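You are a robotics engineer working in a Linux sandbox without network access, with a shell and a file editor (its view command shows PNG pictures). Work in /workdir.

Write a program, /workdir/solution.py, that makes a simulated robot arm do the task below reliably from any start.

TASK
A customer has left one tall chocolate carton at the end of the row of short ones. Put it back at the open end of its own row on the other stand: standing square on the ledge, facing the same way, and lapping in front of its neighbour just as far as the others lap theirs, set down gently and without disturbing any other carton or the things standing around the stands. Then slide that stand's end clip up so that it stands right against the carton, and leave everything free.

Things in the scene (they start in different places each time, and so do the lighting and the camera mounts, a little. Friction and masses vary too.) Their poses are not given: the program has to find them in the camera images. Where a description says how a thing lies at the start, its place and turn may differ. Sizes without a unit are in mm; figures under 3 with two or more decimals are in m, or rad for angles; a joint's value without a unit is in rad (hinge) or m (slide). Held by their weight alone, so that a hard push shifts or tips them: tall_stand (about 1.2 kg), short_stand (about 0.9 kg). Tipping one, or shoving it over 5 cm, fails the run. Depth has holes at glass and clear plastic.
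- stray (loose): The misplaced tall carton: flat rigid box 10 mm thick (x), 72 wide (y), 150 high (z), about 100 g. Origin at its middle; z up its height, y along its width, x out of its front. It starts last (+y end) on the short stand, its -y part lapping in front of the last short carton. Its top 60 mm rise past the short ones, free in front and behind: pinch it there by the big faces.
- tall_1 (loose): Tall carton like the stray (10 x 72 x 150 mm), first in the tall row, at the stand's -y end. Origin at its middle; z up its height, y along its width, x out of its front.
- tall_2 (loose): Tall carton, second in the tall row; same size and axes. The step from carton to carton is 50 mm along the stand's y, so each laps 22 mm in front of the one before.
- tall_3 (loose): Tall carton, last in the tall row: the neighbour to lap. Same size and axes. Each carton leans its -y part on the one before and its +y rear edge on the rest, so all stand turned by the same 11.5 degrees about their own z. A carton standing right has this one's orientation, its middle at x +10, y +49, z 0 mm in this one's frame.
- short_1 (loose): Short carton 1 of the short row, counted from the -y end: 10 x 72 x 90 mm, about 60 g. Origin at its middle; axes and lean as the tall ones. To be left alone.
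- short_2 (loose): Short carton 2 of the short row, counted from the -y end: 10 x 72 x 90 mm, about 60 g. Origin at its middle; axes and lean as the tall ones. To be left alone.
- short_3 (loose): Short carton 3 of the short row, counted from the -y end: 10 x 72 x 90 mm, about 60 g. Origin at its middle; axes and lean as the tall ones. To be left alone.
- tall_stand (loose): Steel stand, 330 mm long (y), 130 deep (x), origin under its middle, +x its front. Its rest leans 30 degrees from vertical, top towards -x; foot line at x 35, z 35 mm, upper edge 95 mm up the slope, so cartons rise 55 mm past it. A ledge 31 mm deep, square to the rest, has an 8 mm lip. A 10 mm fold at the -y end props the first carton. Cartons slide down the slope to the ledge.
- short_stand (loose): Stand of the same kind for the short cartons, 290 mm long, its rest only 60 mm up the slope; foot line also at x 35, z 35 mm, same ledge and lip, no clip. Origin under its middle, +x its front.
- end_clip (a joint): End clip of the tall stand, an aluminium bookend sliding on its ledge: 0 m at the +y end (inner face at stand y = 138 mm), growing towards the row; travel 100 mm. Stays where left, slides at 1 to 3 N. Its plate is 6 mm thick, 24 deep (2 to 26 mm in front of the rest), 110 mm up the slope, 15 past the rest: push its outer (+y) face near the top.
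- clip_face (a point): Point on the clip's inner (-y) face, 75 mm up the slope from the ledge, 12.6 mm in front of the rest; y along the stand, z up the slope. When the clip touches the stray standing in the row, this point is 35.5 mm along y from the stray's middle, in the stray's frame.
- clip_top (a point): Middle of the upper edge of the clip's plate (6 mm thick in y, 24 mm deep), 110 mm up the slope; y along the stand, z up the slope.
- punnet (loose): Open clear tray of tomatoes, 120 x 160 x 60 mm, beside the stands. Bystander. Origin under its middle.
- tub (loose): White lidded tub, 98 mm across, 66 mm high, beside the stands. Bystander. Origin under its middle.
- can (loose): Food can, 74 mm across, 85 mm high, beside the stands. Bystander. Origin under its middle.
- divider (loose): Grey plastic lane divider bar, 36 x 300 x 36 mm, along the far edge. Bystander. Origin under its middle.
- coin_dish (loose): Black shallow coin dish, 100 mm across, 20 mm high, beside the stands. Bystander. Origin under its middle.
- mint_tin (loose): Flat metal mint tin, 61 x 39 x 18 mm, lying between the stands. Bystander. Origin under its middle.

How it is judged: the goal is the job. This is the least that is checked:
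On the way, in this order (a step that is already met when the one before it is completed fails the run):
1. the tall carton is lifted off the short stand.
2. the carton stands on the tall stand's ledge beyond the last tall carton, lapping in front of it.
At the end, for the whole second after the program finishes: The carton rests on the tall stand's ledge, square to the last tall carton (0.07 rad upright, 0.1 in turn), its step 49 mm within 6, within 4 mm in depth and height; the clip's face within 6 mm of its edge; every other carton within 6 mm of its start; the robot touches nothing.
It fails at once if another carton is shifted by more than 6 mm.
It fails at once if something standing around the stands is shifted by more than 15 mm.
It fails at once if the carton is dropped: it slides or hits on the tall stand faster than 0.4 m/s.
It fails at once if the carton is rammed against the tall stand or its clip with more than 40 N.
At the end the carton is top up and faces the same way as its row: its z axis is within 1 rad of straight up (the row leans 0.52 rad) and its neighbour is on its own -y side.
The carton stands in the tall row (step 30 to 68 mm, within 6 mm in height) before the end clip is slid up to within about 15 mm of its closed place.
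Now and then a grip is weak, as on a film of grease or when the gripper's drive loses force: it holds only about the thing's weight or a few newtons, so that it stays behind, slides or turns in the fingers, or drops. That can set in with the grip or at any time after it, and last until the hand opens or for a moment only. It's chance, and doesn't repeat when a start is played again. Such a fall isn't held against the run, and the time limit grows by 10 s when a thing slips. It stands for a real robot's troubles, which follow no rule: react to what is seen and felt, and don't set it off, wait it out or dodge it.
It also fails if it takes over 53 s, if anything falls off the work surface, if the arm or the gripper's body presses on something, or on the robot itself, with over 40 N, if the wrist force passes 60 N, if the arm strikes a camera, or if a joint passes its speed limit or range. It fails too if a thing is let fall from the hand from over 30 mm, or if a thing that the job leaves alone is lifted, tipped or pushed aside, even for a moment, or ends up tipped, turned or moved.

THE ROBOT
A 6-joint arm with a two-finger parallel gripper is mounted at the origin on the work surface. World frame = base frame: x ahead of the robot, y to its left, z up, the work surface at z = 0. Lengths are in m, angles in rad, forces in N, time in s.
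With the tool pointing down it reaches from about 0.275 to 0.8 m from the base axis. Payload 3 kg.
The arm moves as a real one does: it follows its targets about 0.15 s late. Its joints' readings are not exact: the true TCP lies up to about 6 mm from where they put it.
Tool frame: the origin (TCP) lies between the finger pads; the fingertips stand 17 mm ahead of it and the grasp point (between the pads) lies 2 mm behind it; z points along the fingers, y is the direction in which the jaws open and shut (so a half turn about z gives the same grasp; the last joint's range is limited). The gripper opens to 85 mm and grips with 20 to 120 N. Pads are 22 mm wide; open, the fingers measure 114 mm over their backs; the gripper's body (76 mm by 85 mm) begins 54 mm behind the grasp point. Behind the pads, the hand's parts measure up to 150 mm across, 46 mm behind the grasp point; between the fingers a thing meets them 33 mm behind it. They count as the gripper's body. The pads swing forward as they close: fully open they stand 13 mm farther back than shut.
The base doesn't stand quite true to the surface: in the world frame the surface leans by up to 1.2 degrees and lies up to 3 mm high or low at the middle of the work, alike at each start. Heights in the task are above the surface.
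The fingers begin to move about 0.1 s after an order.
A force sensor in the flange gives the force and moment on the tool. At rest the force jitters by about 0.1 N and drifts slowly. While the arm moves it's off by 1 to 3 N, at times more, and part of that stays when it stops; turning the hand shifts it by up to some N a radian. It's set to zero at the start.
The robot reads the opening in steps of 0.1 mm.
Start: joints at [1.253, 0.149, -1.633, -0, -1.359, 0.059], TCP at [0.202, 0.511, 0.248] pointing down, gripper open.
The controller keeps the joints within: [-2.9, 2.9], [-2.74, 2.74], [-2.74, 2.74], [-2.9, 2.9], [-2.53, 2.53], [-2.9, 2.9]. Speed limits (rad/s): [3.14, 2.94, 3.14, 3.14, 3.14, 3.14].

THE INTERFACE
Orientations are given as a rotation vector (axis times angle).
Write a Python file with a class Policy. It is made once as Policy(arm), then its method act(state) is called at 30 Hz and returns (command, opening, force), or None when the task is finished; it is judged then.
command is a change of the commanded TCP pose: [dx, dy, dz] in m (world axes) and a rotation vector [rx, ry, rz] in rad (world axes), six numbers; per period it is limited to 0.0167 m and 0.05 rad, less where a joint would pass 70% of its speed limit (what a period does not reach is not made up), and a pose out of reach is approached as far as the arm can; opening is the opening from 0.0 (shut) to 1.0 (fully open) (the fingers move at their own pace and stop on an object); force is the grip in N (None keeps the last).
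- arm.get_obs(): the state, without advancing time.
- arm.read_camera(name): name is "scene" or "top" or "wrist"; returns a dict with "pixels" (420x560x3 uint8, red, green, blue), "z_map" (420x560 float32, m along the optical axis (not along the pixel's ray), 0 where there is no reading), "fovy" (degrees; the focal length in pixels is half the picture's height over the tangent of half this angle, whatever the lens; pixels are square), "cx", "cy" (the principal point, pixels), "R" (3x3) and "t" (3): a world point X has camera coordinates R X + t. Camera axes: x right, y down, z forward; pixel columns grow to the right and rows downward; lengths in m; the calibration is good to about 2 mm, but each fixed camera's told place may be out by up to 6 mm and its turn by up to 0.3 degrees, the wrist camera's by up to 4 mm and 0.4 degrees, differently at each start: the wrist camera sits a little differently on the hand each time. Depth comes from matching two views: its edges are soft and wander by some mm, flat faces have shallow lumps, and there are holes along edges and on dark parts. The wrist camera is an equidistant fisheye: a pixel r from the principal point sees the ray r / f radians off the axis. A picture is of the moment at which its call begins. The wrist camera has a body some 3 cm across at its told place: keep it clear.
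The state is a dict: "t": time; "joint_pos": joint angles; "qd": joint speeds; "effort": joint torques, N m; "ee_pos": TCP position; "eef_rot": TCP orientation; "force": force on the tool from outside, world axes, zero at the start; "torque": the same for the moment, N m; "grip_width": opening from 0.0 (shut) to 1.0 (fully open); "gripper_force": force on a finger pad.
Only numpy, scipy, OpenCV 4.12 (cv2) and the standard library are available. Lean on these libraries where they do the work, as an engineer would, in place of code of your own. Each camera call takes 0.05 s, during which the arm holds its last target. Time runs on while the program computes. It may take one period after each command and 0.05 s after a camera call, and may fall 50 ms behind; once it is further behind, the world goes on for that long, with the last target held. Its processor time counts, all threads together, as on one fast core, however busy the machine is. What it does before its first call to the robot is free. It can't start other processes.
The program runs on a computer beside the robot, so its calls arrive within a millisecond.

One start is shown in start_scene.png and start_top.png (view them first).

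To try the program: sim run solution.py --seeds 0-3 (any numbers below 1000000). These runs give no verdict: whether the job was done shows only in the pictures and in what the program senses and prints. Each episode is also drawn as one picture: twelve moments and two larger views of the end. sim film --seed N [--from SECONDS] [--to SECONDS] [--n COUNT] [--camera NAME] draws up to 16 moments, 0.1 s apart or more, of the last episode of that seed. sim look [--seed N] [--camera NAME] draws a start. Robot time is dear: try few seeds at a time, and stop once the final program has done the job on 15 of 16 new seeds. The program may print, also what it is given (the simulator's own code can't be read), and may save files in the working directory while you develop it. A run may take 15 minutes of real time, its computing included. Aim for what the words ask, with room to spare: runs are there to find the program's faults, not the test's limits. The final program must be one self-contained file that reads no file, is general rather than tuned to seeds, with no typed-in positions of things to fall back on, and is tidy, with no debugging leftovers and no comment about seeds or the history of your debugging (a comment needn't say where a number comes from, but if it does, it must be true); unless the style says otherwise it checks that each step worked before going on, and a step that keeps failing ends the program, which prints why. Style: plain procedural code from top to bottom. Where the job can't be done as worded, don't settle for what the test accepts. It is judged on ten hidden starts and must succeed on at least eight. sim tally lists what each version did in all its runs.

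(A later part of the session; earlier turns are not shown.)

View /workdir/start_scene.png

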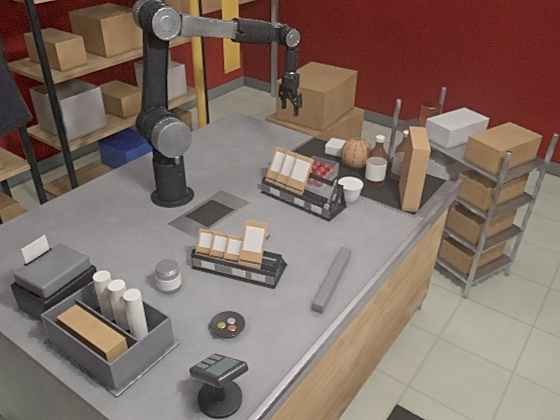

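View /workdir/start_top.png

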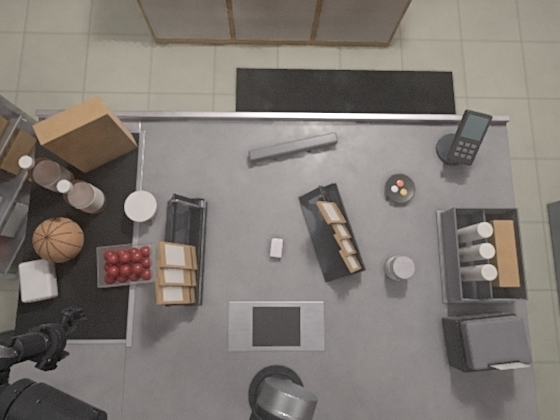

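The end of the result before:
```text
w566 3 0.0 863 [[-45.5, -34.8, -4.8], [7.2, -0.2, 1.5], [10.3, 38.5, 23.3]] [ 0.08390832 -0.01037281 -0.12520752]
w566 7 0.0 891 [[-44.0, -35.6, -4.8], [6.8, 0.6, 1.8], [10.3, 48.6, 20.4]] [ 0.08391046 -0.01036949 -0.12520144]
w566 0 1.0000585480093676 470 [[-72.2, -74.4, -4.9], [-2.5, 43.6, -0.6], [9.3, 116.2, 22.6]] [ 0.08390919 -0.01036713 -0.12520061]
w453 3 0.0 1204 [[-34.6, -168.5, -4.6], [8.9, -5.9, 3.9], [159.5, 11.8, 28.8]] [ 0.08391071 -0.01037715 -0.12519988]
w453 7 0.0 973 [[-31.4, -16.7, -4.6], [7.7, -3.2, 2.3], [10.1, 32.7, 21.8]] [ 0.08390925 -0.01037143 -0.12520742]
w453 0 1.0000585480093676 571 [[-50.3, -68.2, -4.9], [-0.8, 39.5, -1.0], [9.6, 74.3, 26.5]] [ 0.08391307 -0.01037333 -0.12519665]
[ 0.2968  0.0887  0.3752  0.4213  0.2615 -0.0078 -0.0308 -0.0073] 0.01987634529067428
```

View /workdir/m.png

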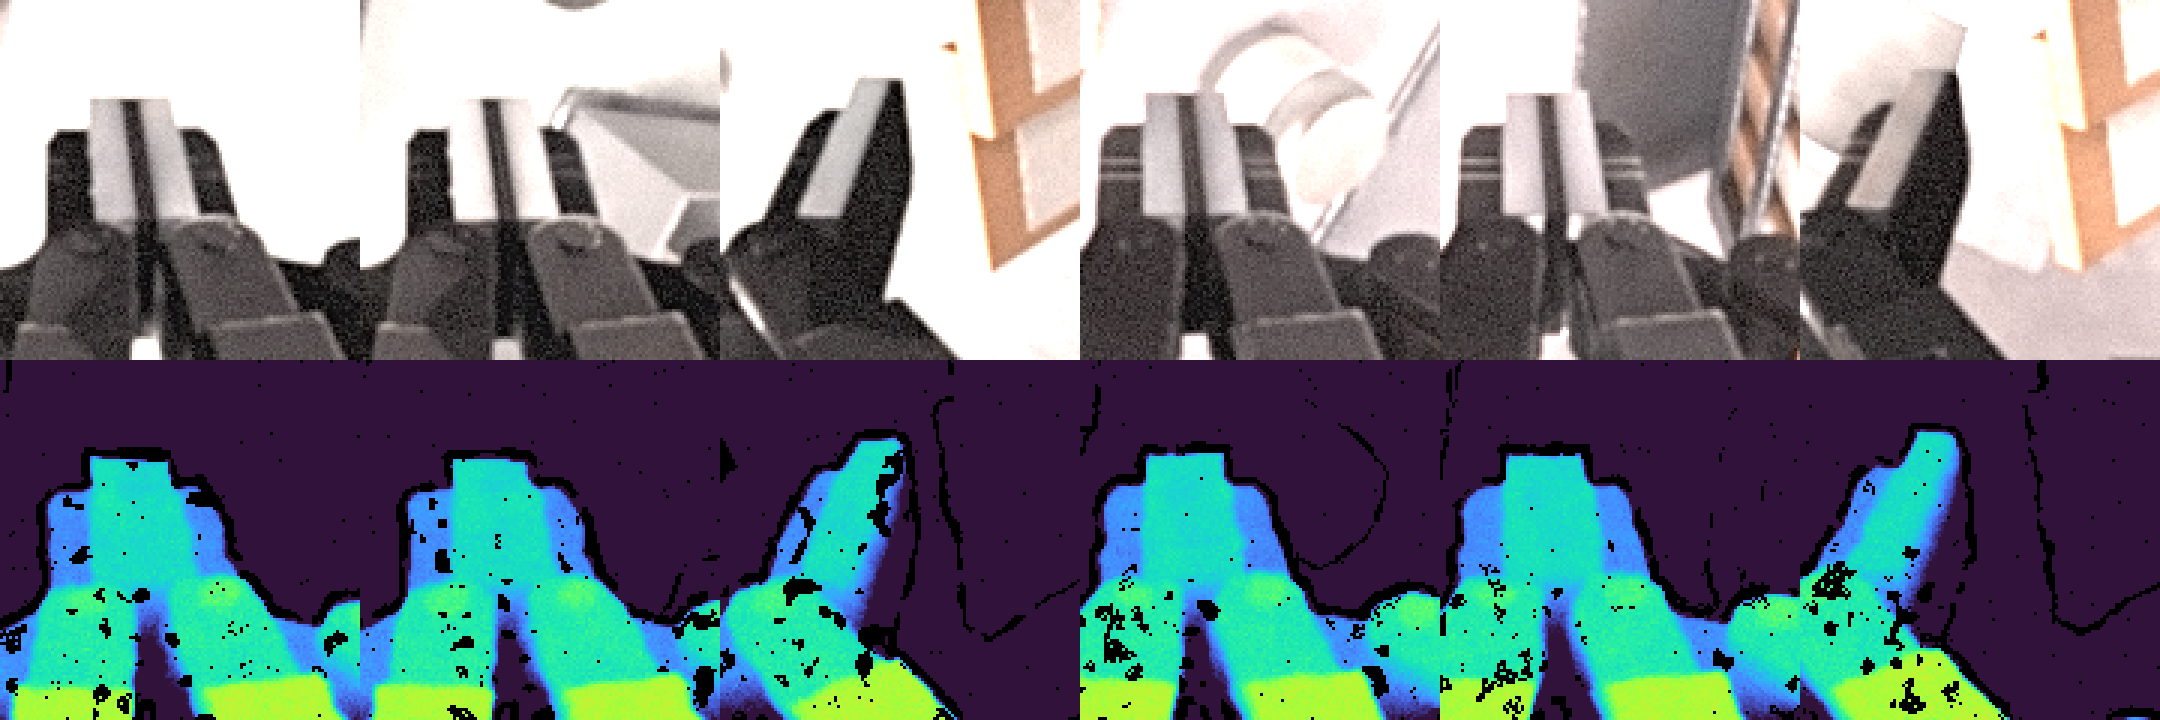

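```bash
cd /workdir; cat > per.py <<'E'
import numpy as np, cv2
from types import SimpleNamespace
from scipy import ndimage
from scipy.optimize import least_squares
from scipy.spatial.transform import Rotation
LEAN=np.radians(30); TURN=np.radians(11.5)
HALF=np.array([0.005,0.036,0.075])
def pose(p=(0,0,0),rv=(0,0,0)):
    T=np.eye(4);T[:3,:3]=Rotation.from_rotvec(rv).as_matrix();T[:3,3]=p;return T
def inv(T): return np.linalg.inv(T)
def apply(T,P): return np.asarray(P)@T[:3,:3].T+T[:3,3]
def rotvec(T): return Rotation.from_matrix(T[:3,:3]).as_rotvec()
def make_view(c,fish,shift=np.zeros(3)):
    h,w=c['z_map'].shape
    f=h/2/np.tan(np.radians(c['fovy'])/2)
    u,v=np.meshgrid((np.arange(w)-c['cx'])/f,(np.arange(h)-c['cy'])/f)
    if fish:
        r=np.hypot(u,v)+1e-9; k=np.tan(r)/r; u=u*k; v=v*k
    z=np.where(c['z_map']>0,c['z_map'],np.nan)
    T=np.eye(4);T[:3,:3]=c['R'].T;T[:3,3]=-c['R'].T@c['t']+shift
    rgb=cv2.GaussianBlur(c['pixels'].astype(np.float32),(0,0),0.7)
    warm=rgb[...,0]-rgb[...,2]
    return SimpleNamespace(T=T,f=f,c=np.array([c['cx'],c['cy']]),fish=fish,points=apply(T,np.dstack([u*z,v*z,z])),warm=warm,tan=warm/(rgb[...,0]+rgb[...,2]+10),rgb=rgb)
def project(v,P):
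    Q=apply(inv(v.T),P);r=np.hypot(Q[...,0],Q[...,1])+1e-12
    k=np.arctan2(r,Q[...,2])/r if v.fish else 1/Q[...,2]
    return Q[...,:2]*(k*v.f)[...,None]+v.c
def sample(im,uv,order=1):
    return ndimage.map_coordinates(im,[uv[...,1],uv[...,0]],order=order,cval=np.nan)
def points_at(v,uv):
    ij=np.clip(np.rint(uv).astype(int),0,[559,419]);return v.points[ij[:,1],ij[:,0]]
def outline(v,T):
    eye=apply(inv(T),v.T[:3,3]);P=[];D=[]
    for a in range(3):
        b,c=(a+1)%3,(a+2)%3
        for sb in(-1,1):
            for sc in(-1,1):
                if (sb*eye[b]>HALF[b])==(sc*eye[c]>HALF[c]): continue
                p=np.zeros((max(int(HALF[a]/0.0015),2),3));p[:,a]=np.linspace(-1,1,len(p))*(HALF[a]-0.003);p[:,b]=sb*HALF[b];p[:,c]=sc*HALF[c]
                P.append(p);D.append(np.tile(np.eye(3)[a],(len(p),1)))
    P=np.vstack(P);D=np.vstack(D);m=P[:,2]>-0.045
    return P[m],D[m]
def fit_carton(v,T,dbg=None):
    y,z=np.meshgrid(np.linspace(-0.028,0.028,12),np.linspace(-0.055,0.067,24))
    face=np.c_[np.full(y.size,HALF[0]),y.ravel(),z.ravel()]
    for reach in (22,14,7,4,4):
        P,D=outline(v,T)
        uv=project(v,apply(T,P));d=project(v,apply(T,P+D*1e-3))-uv
        n=np.c_[d[:,1],-d[:,0]]/np.linalg.norm(d,axis=1)[:,None]
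        n*=np.sign(((uv-project(v,T[:3,3]))*n).sum(1))[:,None]
        s=np.arange(-reach-3,reach+3.1,0.5)
        L=uv[:,None]+n[:,None]*s[:,None]
        w=sample(v.warm,L);t=sample(v.tan,L)
        g=np.nan_to_num(w[:,4:-8]-w[:,8:-4])*((t[:,:-12]>0.17)&(t[:,12:]<0.12))
        k=g.argmax(1);ok=g.max(1)>8
        near=np.abs(np.arange(g.shape[1])-k[:,None])<=3
        gg=np.clip(g,0,None)**2*near
        off=(gg*s[6:-6]).sum(1)/(gg.sum(1)+1e-9)
        E=(uv+n*off[:,None])[ok];P=P[ok];n=n[ok]
        X=points_at(v,project(v,apply(T,face)));X=X[np.abs(apply(inv(T),X)[:,0]-HALF[0])<0.001*reach+0.002]
        def res(x):
            U=T@pose(x[:3],x[3:])
            return np.r_[((project(v,apply(U,P))-E)*n).sum(1),(apply(inv(U),X)[:,0]-HALF[0])/0.001,x[:3]/0.02,x[3:]/0.1]
        r=least_squares(res,np.zeros(6),loss='cauchy',f_scale=max(reach/6,0.7),x_scale=[1e-3]*3+[1e-2]*3,max_nfev=8)
        T=T@pose(r.x[:3],r.x[3:])
    e=r.fun[:len(P)];dd=r.fun[len(P):-6]
    if dbg is not None:
        for p in E: cv2.circle(dbg,tuple(np.rint(p*2+.5).astype(int)),1,(0,255,0),-1)
        for p in project(v,apply(T,outline(v,T)[0])): cv2.circle(dbg,tuple(np.rint(p*2+.5).astype(int)),1,(0,0,255),-1)
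    return T,(len(e),(np.abs(e)<1).sum(),np.median(e).round(2),len(dd),(np.abs(dd)<1.5).sum(),np.median(dd).round(2),dd.std().round(2))
E
cat > t2.py <<'E'
from per import *
import pickle,time
np.set_printoptions(suppress=True,linewidth=150)
ims=[]
for fn in ('w566','w453'):
    D=pickle.load(open(f'data/{fn}.pkl','rb'))
    for i in (3,7):
        n,c,st=D['v'][i];G=pose(st['ee_pos'],st['eef_rot'])
        Q=apply(inv(G),make_view(c,True).points).reshape(-1,3)
        Q=Q[(np.abs(Q[:,0]-0.011)<0.007)&(np.abs(Q[:,1])<0.02)&(Q[:,2]>-0.01)&(Q[:,2]<0.03)]
        x=np.median(Q[:,0]);Q=Q[np.abs(Q[:,0]-x)<0.002];top=np.percentile(Q[:,2],98)
        Q=Q[Q[:,2]>top-0.02]
        print('pad',len(Q),np.round([np.median(Q[:,0])*1e3,np.percentile(Q[:,1],[5,95]).mean()*1e3,top*1e3,np.ptp(np.percentile(Q[:,1],[5,95]))*1e3],2))
    dl=np.array([0.011-np.median(Q[:,0]),-np.percentile(Q[:,1],[5,95]).mean(),0.0178-top])
    row=[]
    for i in (0,1,2,4,5,6):
        n,c,st=D['v'][i];G=pose(st['ee_pos'],st['eef_rot'])
        v=make_view(c,True,G[:3,:3]@dl)
        p,yaw=D['o'][n]
        T0=pose(p,(0,0,yaw))@pose(rv=(0,-LEAN,0))@pose((0.012,0,0.075),(0,0,TURN))
        if i%4==0: ref=T0
        im=cv2.resize(c['pixels'][...,::-1],None,fx=2,fy=2)
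        t=time.process_time();T,q=fit_carton(v,ref,im);t=time.process_time()-t
        if i%4==0: ref=T
        E=inv(ref)@T;E0=inv(T0)@T
        S=T@pose(rv=(0,0,-TURN))@pose(rv=(0,LEAN,0))
        print(fn,i,'vs coarse',(E0[:3,3]*1e3).round(1),np.degrees(rotvec(E0)).round(1),'top vs first',((apply(E,[0,0,.075])-[0,0,.075])*1e3).round(1),np.degrees(rotvec(E)).round(1),'up',S[:3,2].round(3),'h',round(1e3*(T[2,3]-T[:2,3]@D['k'][:2]-D['k'][2]),1),np.array(q),round(t,2))
        if i in(0,1,4,5):row.append(im[200:800,350:800])
    ims.append(np.hstack(row))
cv2.imwrite('m.png',np.vstack(ims))
E
python3 t2.py
cat > t3.py <<'E'
from per import *
import pickle
L=sum([pickle.load(open(f'data/{f}.pkl','rb'))['log'] for f in('w566','w453')],[])[::4]
q=np.array([s['joint_pos'] for s in L]);p=np.array([s['ee_pos'] for s in L]);R=Rotation.from_rotvec([s['eef_rot'] for s in L])
def fk(k,q,ax):
    Rr=Rotation.identity(len(q));P=np.zeros((len(q),3));k=k.reshape(-1,3)
    for i in range(6):
        Rr=Rr*Rotation.from_rotvec(np.outer(q[:,i],ax[i]));P+=Rr.apply(k[i])
    return P,Rr
import itertools
for s4,s5,s6 in itertools.product((1,-1),repeat=3):
    ax=np.array([[0,0,1],[0,1,0],[0,-1,0],[0,0,s4],[0,s5,0],[0,0,s6]])
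    _,Rr=fk(np.zeros(18),q,ax);E=(Rr.inv()*R);sp=(E*E[0].inv()).magnitude().max()
    if sp<0.02:
        r=least_squares(lambda k:np.r_[(fk(k,q,ax)[0]-p).ravel(),k*1e-3],np.zeros(18));print(ax.tolist(),E[0].as_rotvec(),r.x.reshape(-1,3).round(4),np.abs(r.fun).max())
E
python3 t3.py
```

View /workdir/m.png

```text
pad 588 [ 9.4   0.85 11.4  12.09]
pad 551 [ 9.48  1.09 12.25 11.8 ]
w566 0 vs coarse [ 0.6 -4.5 -4.7] [-2.7  1.1 -3.2] top vs first [ 0. -0.  0.] [ 0. -0. -0.] up [ 0.015 -0.009  1.   ] h 102.5 [ 81.    76.     0.35 285.   279.     0.04   0.6 ] 0.02
w566 1 vs coarse [ 1.3 -4.6 -5. ] [-3.3  1.4 -2.9] top vs first [ 1.1  0.7 -0.4] [-0.6  0.3  0.4] up [ 0.027 -0.013  1.   ] h 102.5 [ 79.    70.     0.49 288.   286.     0.04   0.56] 0.02
w566 2 vs coarse [-4.5 17.2 46.1] [-0.3  1.8 -3.1] top vs first [-6.1 15.8 51.5] [2.4 0.8 0.2] up [-0.017 -0.029  0.999] h 142.1 [ 62.    55.    -0.   258.   168.     0.24   1.97] 0.02
w566 4 vs coarse [-1.5 -1.8 -1. ] [-1.   1.1 -0.1] top vs first [ 0. -0.  0.] [ 0.  0. -0.] up [ 0.019 -0.012  1.   ] h 104.2 [ 94.    88.     0.44 286.   284.     0.05   0.61] 0.02
w566 5 vs coarse [-1.  -1.8 -1.9] [-1.   1.2 -0.3] top vs first [ 0.7  0.1 -0.8] [-0.   0.1 -0.2] up [ 0.019 -0.014  1.   ] h 103.8 [ 89.    78.     0.38 288.   288.     0.06   0.51] 0.02
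w566 6 vs coarse [ -5.5  30.5 102.8] [-13.4  -2.3   4.8] top vs first [-11.2  46.6 102.3] [-12.5  -3.5   4.8] up [0.209 0.131 0.969] h 189.2 [ 24.     4.    -2.91 286.   286.    -0.01   0.22] 0.03
pad 601 [ 9.33 -3.06 12.85 11.92]
pad 586 [ 9.33 -3.05 13.29 12.1 ]
w453 0 vs coarse [11.1  0.6 -6.2] [-2.7  1.2 -2.8] top vs first [ 0. -0.  0.] [ 0.  0. -0.] up [ 0.021 -0.004  1.   ] h 105.8 [ 81.    81.     0.33 287.   286.     0.04   0.53] 0.02
w453 1 vs coarse [11.8  0.5 -6.6] [-3.   1.6 -3.3] top vs first [ 1.2  0.3 -0.3] [-0.3  0.4 -0.4] up [ 0.024 -0.009  1.   ] h 105.9 [ 79.    79.     0.44 287.   287.     0.04   0.51] 0.02
w453 2 vs coarse [ 6.4 16.8 33.6] [-0.4  2.4 -2.2] top vs first [-4.7 11.1 40.4] [2.3 1.2 0.7] up [ 0.008 -0.039  0.999] h 136.2 [ 66.    56.     0.01 273.   183.     0.11   2.1 ] 0.02
w453 4 vs coarse [ 8.7  1.3 -6. ] [-1.7  0.7 -0.8] top vs first [0. 0. 0.] [ 0. -0.  0.] up [ 0.021 -0.004  1.   ] h 104.8 [ 89.    78.     0.06 286.   283.     0.03   0.56] 0.02
w453 5 vs coarse [ 9.7  1.4 -6.3] [-1.9  1.1 -1.2] top vs first [ 1.5  0.3 -0.3] [-0.1  0.4 -0.4] up [ 0.022 -0.01   1.   ] h 105.0 [ 88.    83.     0.25 285.   285.     0.01   0.48] 0.02
w453 6 vs coarse [ 3.6 19.4 45.7] [-1.   1.4 -1.4] top vs first [-5.  15.4 52.2] [ 0.7  0.8 -0.6] up [ 0.009 -0.02   1.   ] h 145.3 [ 46.    41.    -0.03 263.   180.     0.14   1.83] 0.02
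[[0, 0, 1], [0, 1, 0], [0, -1, 0], [0, 0, 1], [0, -1, 0], [0, 0, 1]] [ 7.95329389e-17 -8.49827334e-17  3.14159265e+00] [[ 0.      0.006   0.283 ]
 [-0.      0.006   0.3768]
 [-0.      0.006   0.2521]
 [ 0.     -0.0252  0.2521]
 [-0.     -0.0252  0.1508]
 [-0.     -0.      0.1508]] 0.0003768299488842986
```

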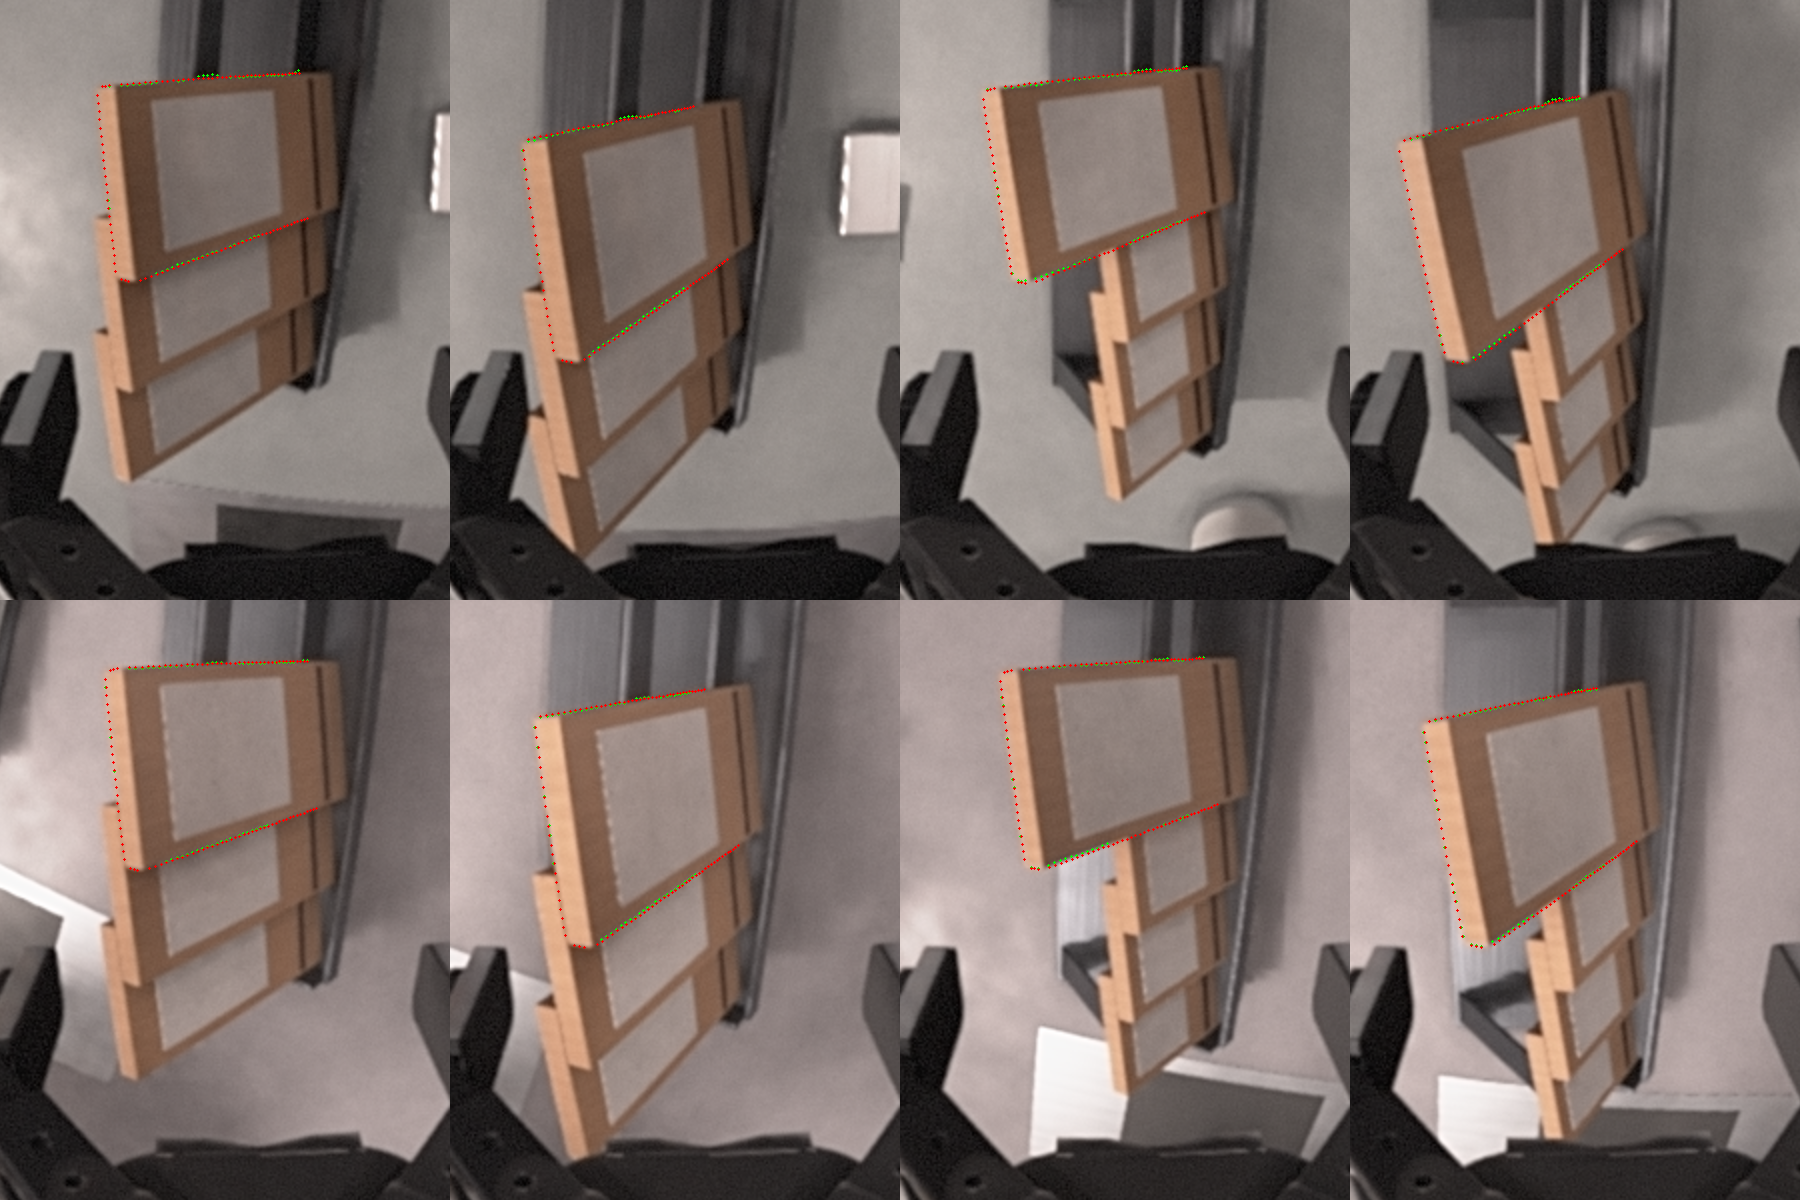

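```bash
cd /workdir; cat > solution.py <<'E'
"""Return the stray tall carton to the end of its own row and close the end clip on it."""
from types import SimpleNamespace

import cv2
import numpy as np
from scipy import ndimage
from scipy.optimize import least_squares
from scipy.spatial.transform import Rotation

RATE = 30
HALF = np.array([0.005, 0.036, 0.075])
LEAN = np.radians(30)
TURN = np.radians(11.5)
STEP = np.array([0.010, 0.049, 0.0])
MIDDLE = np.array([HALF[1] * np.sin(TURN) + HALF[0] * np.cos(TURN), 0.0, HALF[2]])
EDGE = HALF[1] * np.cos(TURN) + HALF[0] * np.sin(TURN)
LEDGE_HEIGHT = 0.035
PAD_HALF = 0.011
TIP = 0.017
GRIP = 50.0
AJAR = 0.36
UP = np.array([0.0, 0.0, 1.0])
HAND = np.array([[0, 1, 0, 0], [1, 0, 0, 0], [0, 0, -1, 0], [0, 0, 0, 1.0]])


class Failure(Exception):
    pass


def pose(p=(0, 0, 0), turn=(0, 0, 0)):
    T = np.eye(4)
    T[:3, :3] = Rotation.from_rotvec(turn).as_matrix()
    T[:3, 3] = p
    return T


inv = np.linalg.inv


def apply(T, P):
    return np.asarray(P) @ T[:3, :3].T + T[:3, 3]


def rotvec(T):
    return Rotation.from_matrix(T[:3, :3]).as_rotvec()


def difference(A, B):
    return np.r_[B[:3, 3] - A[:3, 3], rotvec(B @ inv(A))]


def displaced(T, d):
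    U = pose(turn=d[3:]) @ T
    U[:3, 3] = T[:3, 3] + d[:3]
    return U


def slope_frame(carton):
    return carton @ inv(pose(MIDDLE, (0, 0, TURN)))


def level_frame(carton):
    front = slope_frame(carton)[:3, 0]
    return pose(carton[:3, 3], (0, 0, np.arctan2(front[1], front[0])))


def tool_pose(rob):
    state = rob.arm.get_obs()
    return pose(state["ee_pos"], state["eef_rot"])


def look(rob, name="wrist"):
    tool = tool_pose(rob)
    shot = rob.arm.read_camera(name)
    rows, cols = shot["z_map"].shape
    f = rows / 2 / np.tan(np.radians(shot["fovy"]) / 2)
    u, v = np.meshgrid((np.arange(cols) - shot["cx"]) / f, (np.arange(rows) - shot["cy"]) / f)
    T = np.eye(4)
    T[:3, :3] = shot["R"].T
    T[:3, 3] = -shot["R"].T @ shot["t"]
    if name == "wrist":
        r = np.hypot(u, v) + 1e-9
        u, v = u * np.tan(r) / r, v * np.tan(r) / r
        T[:3, 3] += tool[:3, :3] @ rob.mount
    z = np.where(shot["z_map"] > 0, shot["z_map"], np.nan)
    rgb = cv2.GaussianBlur(shot["pixels"].astype(np.float32), (0, 0), 0.7)
    warm = rgb[..., 0] - rgb[..., 2]
    return SimpleNamespace(T=T, tool=tool, f=f, centre=np.array([shot["cx"], shot["cy"]]),
                           points=apply(T, np.dstack([u * z, v * z, z])),
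                           warm=warm, tan=warm / (rgb[..., 0] + rgb[..., 2] + 10))


def project(view, P):
    Q = apply(inv(view.T), P)
    r = np.hypot(Q[..., 0], Q[..., 1]) + 1e-12
    return Q[..., :2] * (view.f * np.arctan2(r, Q[..., 2]) / r)[..., None] + view.centre


def sample(image, uv, order=1):
    return ndimage.map_coordinates(image, [uv[..., 1], uv[..., 0]], order=order, cval=np.nan)


def within(P, low, high):
    P = P.reshape(-1, 3)
    return P[np.all((P > low) & (P < high), axis=1)]


def find_table(view):
    P = within(view.points, (0.2, -0.5, -0.03), (0.85, 0.5, 0.03))[::7]
    for tolerance in (0.012, 0.006, 0.004, 0.004):
        plane = np.linalg.lstsq(np.c_[P[:, :2], np.ones(len(P))], P[:, 2], rcond=None)[0]
        P = P[np.abs(P[:, :2] @ plane[:2] + plane[2] - P[:, 2]) < tolerance]
    return pose((0, 0, plane[2]), (plane[1], -plane[0], 0))


def find_rows(view, table):
    low, cell = np.array([0.15, -0.5]), 0.006
    P = within(apply(inv(table), view.points), (*low, 0.097), (0.85, 0.5, 0.2))
    ij = ((P[:, :2] - low) / cell).astype(int)
    grid = np.zeros(ij.max(0) + 1, bool)
    grid[ij[:, 0], ij[:, 1]] = True
    labels, count = ndimage.label(ndimage.binary_dilation(grid))
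    labels = labels[ij[:, 0], ij[:, 1]]
    found = {}
    for label in range(1, count + 1):
        xy, height = P[labels == label, :2], P[labels == label, 2]
        high = height > 0.135
        if high.sum() < 30:
            continue
        foot = xy
        for _ in range(3):
            along = np.linalg.svd(foot - foot.mean(0), full_matrices=False)[2][0]
            along *= np.sign(along[0])
            front = np.array([along[1], -along[0]])
            foot = xy + np.outer(height - LEDGE_HEIGHT, front) * np.tan(LEAN)
        s, w = foot @ along, foot @ front
        first, last = np.percentile(s[high], [1, 99])
        if w.std() > 0.014 or np.ptp(s) < 0.15:
            continue
        origin = along * (last - HALF[1]) + front * (np.median(w) - 0.018)
        found["tall" if last - first > 0.12 else "short"] = (
            table @ pose((*origin, LEDGE_HEIGHT), (0, 0, np.arctan2(front[1], front[0])))
            @ pose(turn=(0, -LEAN, 0)) @ pose(MIDDLE, (0, 0, TURN)))
    return found


def measure_mount(view):
    eye = apply(inv(view.tool), view.T[:3, 3])
    P = within(apply(inv(view.tool), view.points), (0.003, -0.02, -0.01), (0.019, 0.02, 0.03))
    side = np.median(P[:, 0])
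    P = P[np.abs(P[:, 0] - side) < 0.003]
    P = eye + (P - eye) * ((side - eye[0]) / (P[:, :1] - eye[0]))
    tip = np.percentile(P[:, 2], 98)
    middle = np.percentile(P[P[:, 2] > tip - 0.02, 1], [5, 95]).mean()
    print("pad", len(P), np.round([side * 1e3, middle * 1e3, tip * 1e3], 2))
    return np.array([PAD_HALF - side, -middle, 0.0])


def outline(eye):
    points, directions = [], []
    for a in range(3):
        b, c = (a + 1) % 3, (a + 2) % 3
        for sb, sc in ((1, 1), (1, -1), (-1, 1), (-1, -1)):
            if (sb * eye[b] > HALF[b]) != (sc * eye[c] > HALF[c]):
                P = np.zeros((int(HALF[a] / 0.0015), 3))
                P[:, a] = np.linspace(-1, 1, len(P)) * (HALF[a] - 0.003)
                P[:, b], P[:, c] = sb * HALF[b], sc * HALF[c]
                points.append(P)
                directions.append(np.tile(np.eye(3)[a], (len(P), 1)))
    points, directions = np.vstack(points), np.vstack(directions)
    clear = points[:, 2] > -0.045
    return points[clear], directions[clear]


def match_outline(view, T, reach):
    P, D = outline(apply(inv(T), view.T[:3, 3]))
    uv = project(view, apply(T, P))
    d = project(view, apply(T, P + D * 1e-3)) - uv
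    normal = np.c_[d[:, 1], -d[:, 0]] / np.linalg.norm(d, axis=1)[:, None]
    normal *= np.sign(((uv - project(view, T[:3, 3])) * normal).sum(1))[:, None]
    s = np.arange(-reach - 3, reach + 3.1, 0.5)
    lines = uv[:, None] + normal[:, None] * s[:, None]
    warm, tan = sample(view.warm, lines), sample(view.tan, lines)
    drop = np.nan_to_num(warm[:, 4:-8] - warm[:, 8:-4]) * ((tan[:, :-12] > 0.17) & (tan[:, 12:] < 0.12))
    near_peak = np.abs(np.arange(drop.shape[1]) - drop.argmax(1)[:, None]) <= 3
    weight = np.clip(drop, 0, None) ** 2 * near_peak
    offset = weight @ s[6:-6] / (weight.sum(1) + 1e-9)
    seen = drop.max(1) > 8
    return P[seen], (uv + normal * offset[:, None])[seen], normal[seen]


def fit_carton(view, T, reaches=(22, 14, 7, 4, 4)):
    y, z = np.meshgrid(np.linspace(-0.028, 0.028, 12), np.linspace(-0.055, 0.067, 24))
    face = np.c_[np.full(y.size, HALF[0]), y.ravel(), z.ravel()]
    for reach in reaches:
        P, edges, normal = match_outline(view, T, reach)
        uv = project(view, apply(T, face))
        X = np.stack([sample(view.points[..., i], uv, 0) for i in range(3)], -1)
        X = X[np.abs(apply(inv(T), X)[:, 0] - HALF[0]) < 0.001 * reach + 0.002]

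        def residuals(x):
            U = T @ pose(x[:3], x[3:])
            return np.r_[((project(view, apply(U, P)) - edges) * normal).sum(1),
                         (apply(inv(U), X)[:, 0] - HALF[0]) / 0.001, x[:3] / 0.02, x[3:] / 0.1]

        fit = least_squares(residuals, np.zeros(6), loss="cauchy", f_scale=max(reach / 6, 0.7),
                            x_scale=[1e-3] * 3 + [1e-2] * 3, max_nfev=8)
        T = T @ pose(fit.x[:3], fit.x[3:])
    good = np.abs(fit.fun[:-6]) < 1.5
    print("fit", good[:len(P)].sum(), good[len(P):].sum())
    return T if good[:len(P)].sum() >= 40 and good[len(P):].sum() >= 200 else None


def fit_held(view, held):
    P = within(apply(inv(view.tool), view.points[view.tan > 0.17]), (-0.12, -0.0035, -0.045), (0.12, 0.0035, 0.16))
    P = P[::max(len(P) // 400, 1)]
    if len(P) < 60:
        return None

    def residuals(x):
        Q = np.abs(apply(inv(held @ pose((0, x[0], x[1]), (x[2], 0, 0))), P)[:, 1:]) - HALF[1:]
        return (np.linalg.norm(np.clip(Q, 0, None), axis=1) + np.clip(Q.max(1), None, 0)) / 0.001

    fit = least_squares(residuals, np.zeros(3), loss="soft_l1", x_scale=[1e-3, 1e-3, 1e-2], max_nfev=20)
    print("held", len(P), (fit.x * 1e3).round(1), np.median(np.abs(fit.fun)).round(2))
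    return held @ pose((0, fit.x[0], fit.x[1]), (fit.x[2], 0, 0))


def find_clip(view, slope):
    P = within(apply(inv(slope), view.points), (0.014, EDGE - 0.001, 0.095), (0.028, 0.2, 0.118))
    print("clip", len(P), np.percentile(P * 1e3, [5, 50, 95], axis=0).round(1).tolist())
    return np.percentile(P[:, 1], [10, 90]).mean() - 0.003


def send(rob, d=np.zeros(6)):
    yield d, rob.opening, rob.grip


def wait(rob, seconds):
    for _ in range(round(seconds * RATE)):
        yield from send(rob)


def move(rob, goal, speed=0.4, spin=1.2):
    start, d = rob.target, difference(rob.target, goal)
    distance, angle = np.linalg.norm(d[:3]), np.linalg.norm(d[3:])
    n = int(RATE * max(1.5 * distance / speed, 1.5 * angle / spin, np.sqrt(6 * distance / 1.5), 0.2))
    for a in np.arange(1, n + 1) / n:
        step = displaced(start, d * a * a * (3 - 2 * a))
        command, rob.target = difference(rob.target, step), step
        yield from send(rob, command)


def settle(rob, trim=True):
    yield from wait(rob, 0.33)
    if trim:
        error = difference(tool_pose(rob), rob.target)
        print("trim", (error * 1e3).round(1))
        for _ in range(3):
            yield from send(rob, error / 3)
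        yield from wait(rob, 0.23)


def feel(rob, direction, distance, speed, limit):
    zero = rob.state["force"]
    log = []
    for i in range(int(distance / speed * RATE)):
        d = np.r_[direction * speed / RATE, 0, 0, 0]
        rob.target = displaced(rob.target, d)
        yield from send(rob, d)
        log.append(round(float((zero - rob.state["force"]) @ direction), 1))
        if log[-1] > limit:
            break
    print("feel", log)
    return log[-1] > limit


def survey(rob, carton, ahead=-0.02):
    yield from move(rob, level_frame(carton) @ pose((0.03, ahead, 0.135)) @ HAND)
    yield from settle(rob, False)
    return look(rob)


def job(rob):
    rob.target = tool_pose(rob)
    view = look(rob, "top")
    table = find_table(view)
    rows = find_rows(view, table)
    rob.opening = 0.0
    yield from move(rob, pose(UP * 0.07) @ rob.target)
    yield from wait(rob, 0.5)
    rob.mount = measure_mount(look(rob))
    rob.opening = 1.0
    neighbour = fit_carton((yield from survey(rob, rows["tall"])), rows["tall"])
    stray = fit_carton((yield from survey(rob, rows["short"])), rows["short"])
    print("t", rob.state["t"])
    pinch = pose((0, 0.008, 0.050)) @ HAND
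    rob.opening = AJAR
    yield from move(rob, stray @ pose(UP * 0.06) @ pinch)
    yield from move(rob, stray @ pinch, 0.15)
    yield from settle(rob)
    look(rob)
    rob.opening = 0.0
    yield from wait(rob, 0.7)
    print("grip", rob.state["t"], rob.state["grip_width"] * 85, rob.state["gripper_force"])
    held = inv(pinch)
    fit_held(look(rob), held)
    yield from move(rob, stray @ pose((0.002, 0, 0.02)) @ pinch, 0.08)
    yield from move(rob, pose(UP * 0.14) @ rob.target, 0.3)
    held = fit_held(look(rob), held)
    goal = neighbour @ pose(STEP)
    hover = goal @ pose((0.012, 0, 0.03))
    yield from move(rob, pose(UP * 0.125) @ hover @ inv(held))
    held = fit_held(look(rob), held)
    yield from move(rob, hover @ inv(held), 0.25)
    yield from settle(rob, False)
    held = fit_held(look(rob), held)
    yield from move(rob, goal @ pose((0.003, 0, 0.016)) @ inv(held), 0.1)
    yield from move(rob, goal @ pose((0.003, 0, 0.005)) @ inv(held), 0.05)
    yield from settle(rob)
    yield from feel(rob, -goal[:3, 2], 0.012, 0.008, 2.5)
    print("down", (inv(goal) @ tool_pose(rob) @ held)[:3, 3] * 1e3)
    yield from move(rob, pose(goal[:3, 2] * 0.0018) @ rob.target)
    yield from wait(rob, 0.2)
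    yield from feel(rob, -goal[:3, 0], 0.006, 0.006, 1.5)
    print("back", (inv(goal) @ tool_pose(rob) @ held)[:3, 3] * 1e3)
    yield from move(rob, pose(goal[:3, 0] * 0.001) @ rob.target)
    look(rob)
    rob.opening = AJAR
    yield from wait(rob, 0.5)
    yield from move(rob, pose(goal[:3, 2] * 0.065) @ rob.target, 0.2)
    print("t", rob.state["t"])
    rob.opening = 0.0
    view = yield from survey(rob, goal, 0.0)
    placed = fit_carton(view, goal, (10, 7, 4, 4))
    E = inv(goal) @ placed
    print("placed", (E[:3, 3] * 1e3).round(1), rotvec(E).round(3))
    slope = slope_frame(placed)
    face = find_clip(view, slope)
    print("gap", (face - EDGE) * 1e3)
    lean = pose(turn=(0, LEAN, 0)) @ pose(turn=(-0.14, 0, 0)) @ HAND @ pose((PAD_HALF, 0, -TIP))

    def pusher(y):
        return slope @ pose((0.015, y + 0.006, 0.100)) @ lean

    for short in (0.005, 0.0):
        yield from move(rob, pose(UP * 0.05) @ pusher(face + 0.01))
        yield from move(rob, pusher(face + 0.01), 0.15)
        yield from move(rob, pusher(EDGE + short), 0.05)
        yield from settle(rob)
        print("pushed", (inv(slope) @ tool_pose(rob) @ inv(lean))[:3, 3] * 1e3 - [0, 6 + EDGE * 1e3, 0])
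        look(rob)
        yield from move(rob, pusher(EDGE + short + 0.01), 0.1)
        yield from move(rob, pose(UP * 0.06) @ rob.target)
        view = yield from survey(rob, goal, -0.03)
        again = fit_carton(view, placed, (7, 4, 4))
        print("again", ((inv(placed) @ again)[:3, 3] * 1e3).round(1))
        face = find_clip(view, slope)
        print("gap", (face - EDGE) * 1e3, rob.state["t"])


class Policy:
    def __init__(self, arm):
        self.rob = SimpleNamespace(arm=arm, state=None, target=None, opening=1.0, grip=GRIP, mount=np.zeros(3))
        self.steps = job(self.rob)

    def act(self, state):
        self.rob.state = state
        try:
            return next(self.steps, None)
        except Failure as reason:
            print("Stopped:", reason)
            return None
E
cat > hook.py <<'E'

import pickle as _pk, traceback as _tb
np.set_printoptions(suppress=True, linewidth=200)
class _Arm:
    def __init__(s, arm): s.a=arm; s.shots=[]; s.name=None
    def get_obs(s): return s.a.get_obs()
    def read_camera(s, n):
        st=s.a.get_obs(); c=s.a.read_camera(n); s.shots.append((n,c,st))
        if s.name is None: s.name='%06d'%(abs(c['t'][0])*1e6%1e6)
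        return c
_P=Policy
class Policy:
    def __init__(s, arm): s.arm=_Arm(arm); s.p=_P(s.arm); s.log=[]
    def act(s, st):
        try: r=s.p.act(st)
        except Exception: print(_tb.format_exc()); r=None
        s.log.append((st,r))
        if r is None or st['t']>62:
            print('saved',s.arm.name,'t',st['t']); _pk.dump((s.arm.shots,s.log),open('data/r%s.pkl'%s.arm.name,'wb')); return None
        return r
E
cat solution.py hook.py > dev.py; sim run dev.py --seeds 0-1
```

```text
seed 0: ran (26.78 s)
  peaks (forces smoothed over 0.04 s; joint_speed as a share of its limit): {'wrist_N': 16.24, 'joint_speed': 0.4}
  printed:
    pad 805 [ 8.78 -0.13 10.99]
    fit 81 284
    fit 93 287
    t 5.2833
    trim [-0.1 -0.2 -0.4 -0.4  0.5 -0.4]
    grip 7.95 9.236533957845433 48.99633586406708
    held 444 [  0.4  -0.4 -11.5] 0.34
    held 450 [  0.4  -0.4 -13.6] 0.31
    held 450 [0.  0.  2.1] 0.32
    held 442 [ 0.  -0.1  0.7] 0.27
    trim [ 0.4 -3.1 -0.1  0.1  0.3 -4.9]
    feel [-0.0, -0.5, -0.5, 0.1, 0.2, -0.3, 0.0, 0.5, -0.6, -0.6, -0.2, 4.6]
    down [ 5.36763625 -0.05830791  1.23785789]
    feel [0.0, -0.2, 0.0, 0.1, -0.1, 0.0, -0.1, 0.0, 0.2, 0.3, 0.1, 0.6, 0.4, 0.2, 0.3, 0.2, 0.5, 0.5, 0.2, 1.3, 3.0]
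    back [5.41913691 0.23089561 0.91075434]
    t 15.3667
    fit 74 284
    placed [ 1.9 -0.4  0.4] [ 0.002 -0.027  0.025]
    clip 155 [[15.0, 82.8, 96.8], [23.3, 84.8, 107.6], [26.7, 86.6, 110.3]]
    gap 45.41403735913962
    trim [-0.5  3.  -0.2 -0.3 -2.   4.4]
    pushed [14.92685915  4.80548801 99.75364844]
    fit 77 287
    again [-0.  -0.1 -0.4]
    clip 164 [[14.9, 41.5, 96.4], [20.7, 44.1, 107.5], [24.8, 46.4, 110.0]]
    gap 4.831463582217179 21.4667
    trim [-0.1  0.1  0.1  0.5  0.1 -0.3]
    pushed [14.84966532 -0.05485704 99.76915267]
    fit 58 278
    again [-0.2 -1.5 -0.2]
    clip 195 [[14.9, 36.2, 96.7], [22.3, 39.1, 107.4], [25.2, 41.8, 110.4]]
    gap -0.15646233664103754 25.4333
    saved 011817 t 25.4333
seed 1: ran (27.32 s)
  peaks (forces smoothed over 0.04 s; joint_speed as a share of its limit): {'wrist_N': 14.92, 'joint_speed': 0.39}
  printed:
    pad 862 [ 8.75 -3.18 12.16]
    fit 82 283
    fit 92 285
    t 5.55
    trim [-0.4 -0.4 -0.9 -0.5  1.3 -0.2]
    grip 8.25 9.236533957845433 48.705015778541565
    held 414 [ 1.1  1.3 -5.9] 0.31
    held 403 [ 1.1  1.3 -5.5] 0.28
    held 402 [ 0.  -0.1  0.3] 0.28
    held 402 [0.  0.  1.7] 0.33
    trim [ 0.4  0.3  0.5  0.4 -0.7 -0. ]
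    feel [0.2, 0.2, 0.5, 0.1, 0.5, 0.8, -0.4, -0.3, 0.2, 0.2, -0.2, -0.2, -0.5, -0.0, 0.2, 0.1, 0.2, 0.0, -0.0, -0.2, -0.1, -0.1, 10.2]
    down [3.53843543 0.73859936 0.62861375]
    feel [0.3, 0.3, 0.0, -0.0, 0.1, 0.5, 0.4, 0.9, 0.3, 1.0, 1.9]
    back [3.58486461 0.77303018 0.26405166]
    t 15.5333
    fit 79 282
    placed [1.  0.  0.3] [-0.002 -0.007  0.002]
    clip 180 [[14.8, 92.9, 96.5], [22.0, 95.0, 108.2], [25.0, 97.9, 111.4]]
    gap 55.93088422653828
    trim [-0.2  0.  -0.2  0.2  0.6  0. ]
    pushed [ 15.17197754   5.16501592 100.16545876]
    fit 82 286
    again [-0.1  0.1 -0.3]
    clip 151 [[15.4, 43.3, 96.3], [21.3, 45.5, 107.9], [24.7, 47.6, 111.2]]
    gap 6.26335337439108 21.9667
    trim [-0.3 -1.2  0.1 -0.7 -0.  -1.1]
    pushed [16.00234459 -0.50794815 99.46293284]
    fit 69 285
    again [-0.3 -1.4 -0.1]
    clip 195 [[15.3, 36.3, 97.3], [22.8, 39.4, 107.6], [25.2, 41.8, 110.9]]
    gap -0.14982555749747106 25.9667
    saved 034541 t 25.9667
seed 0 drawn, picture: /workdir/pics/film_10_0.png
seed 1 drawn, picture: /workdir/pics/film_10_1.png
2 run
```

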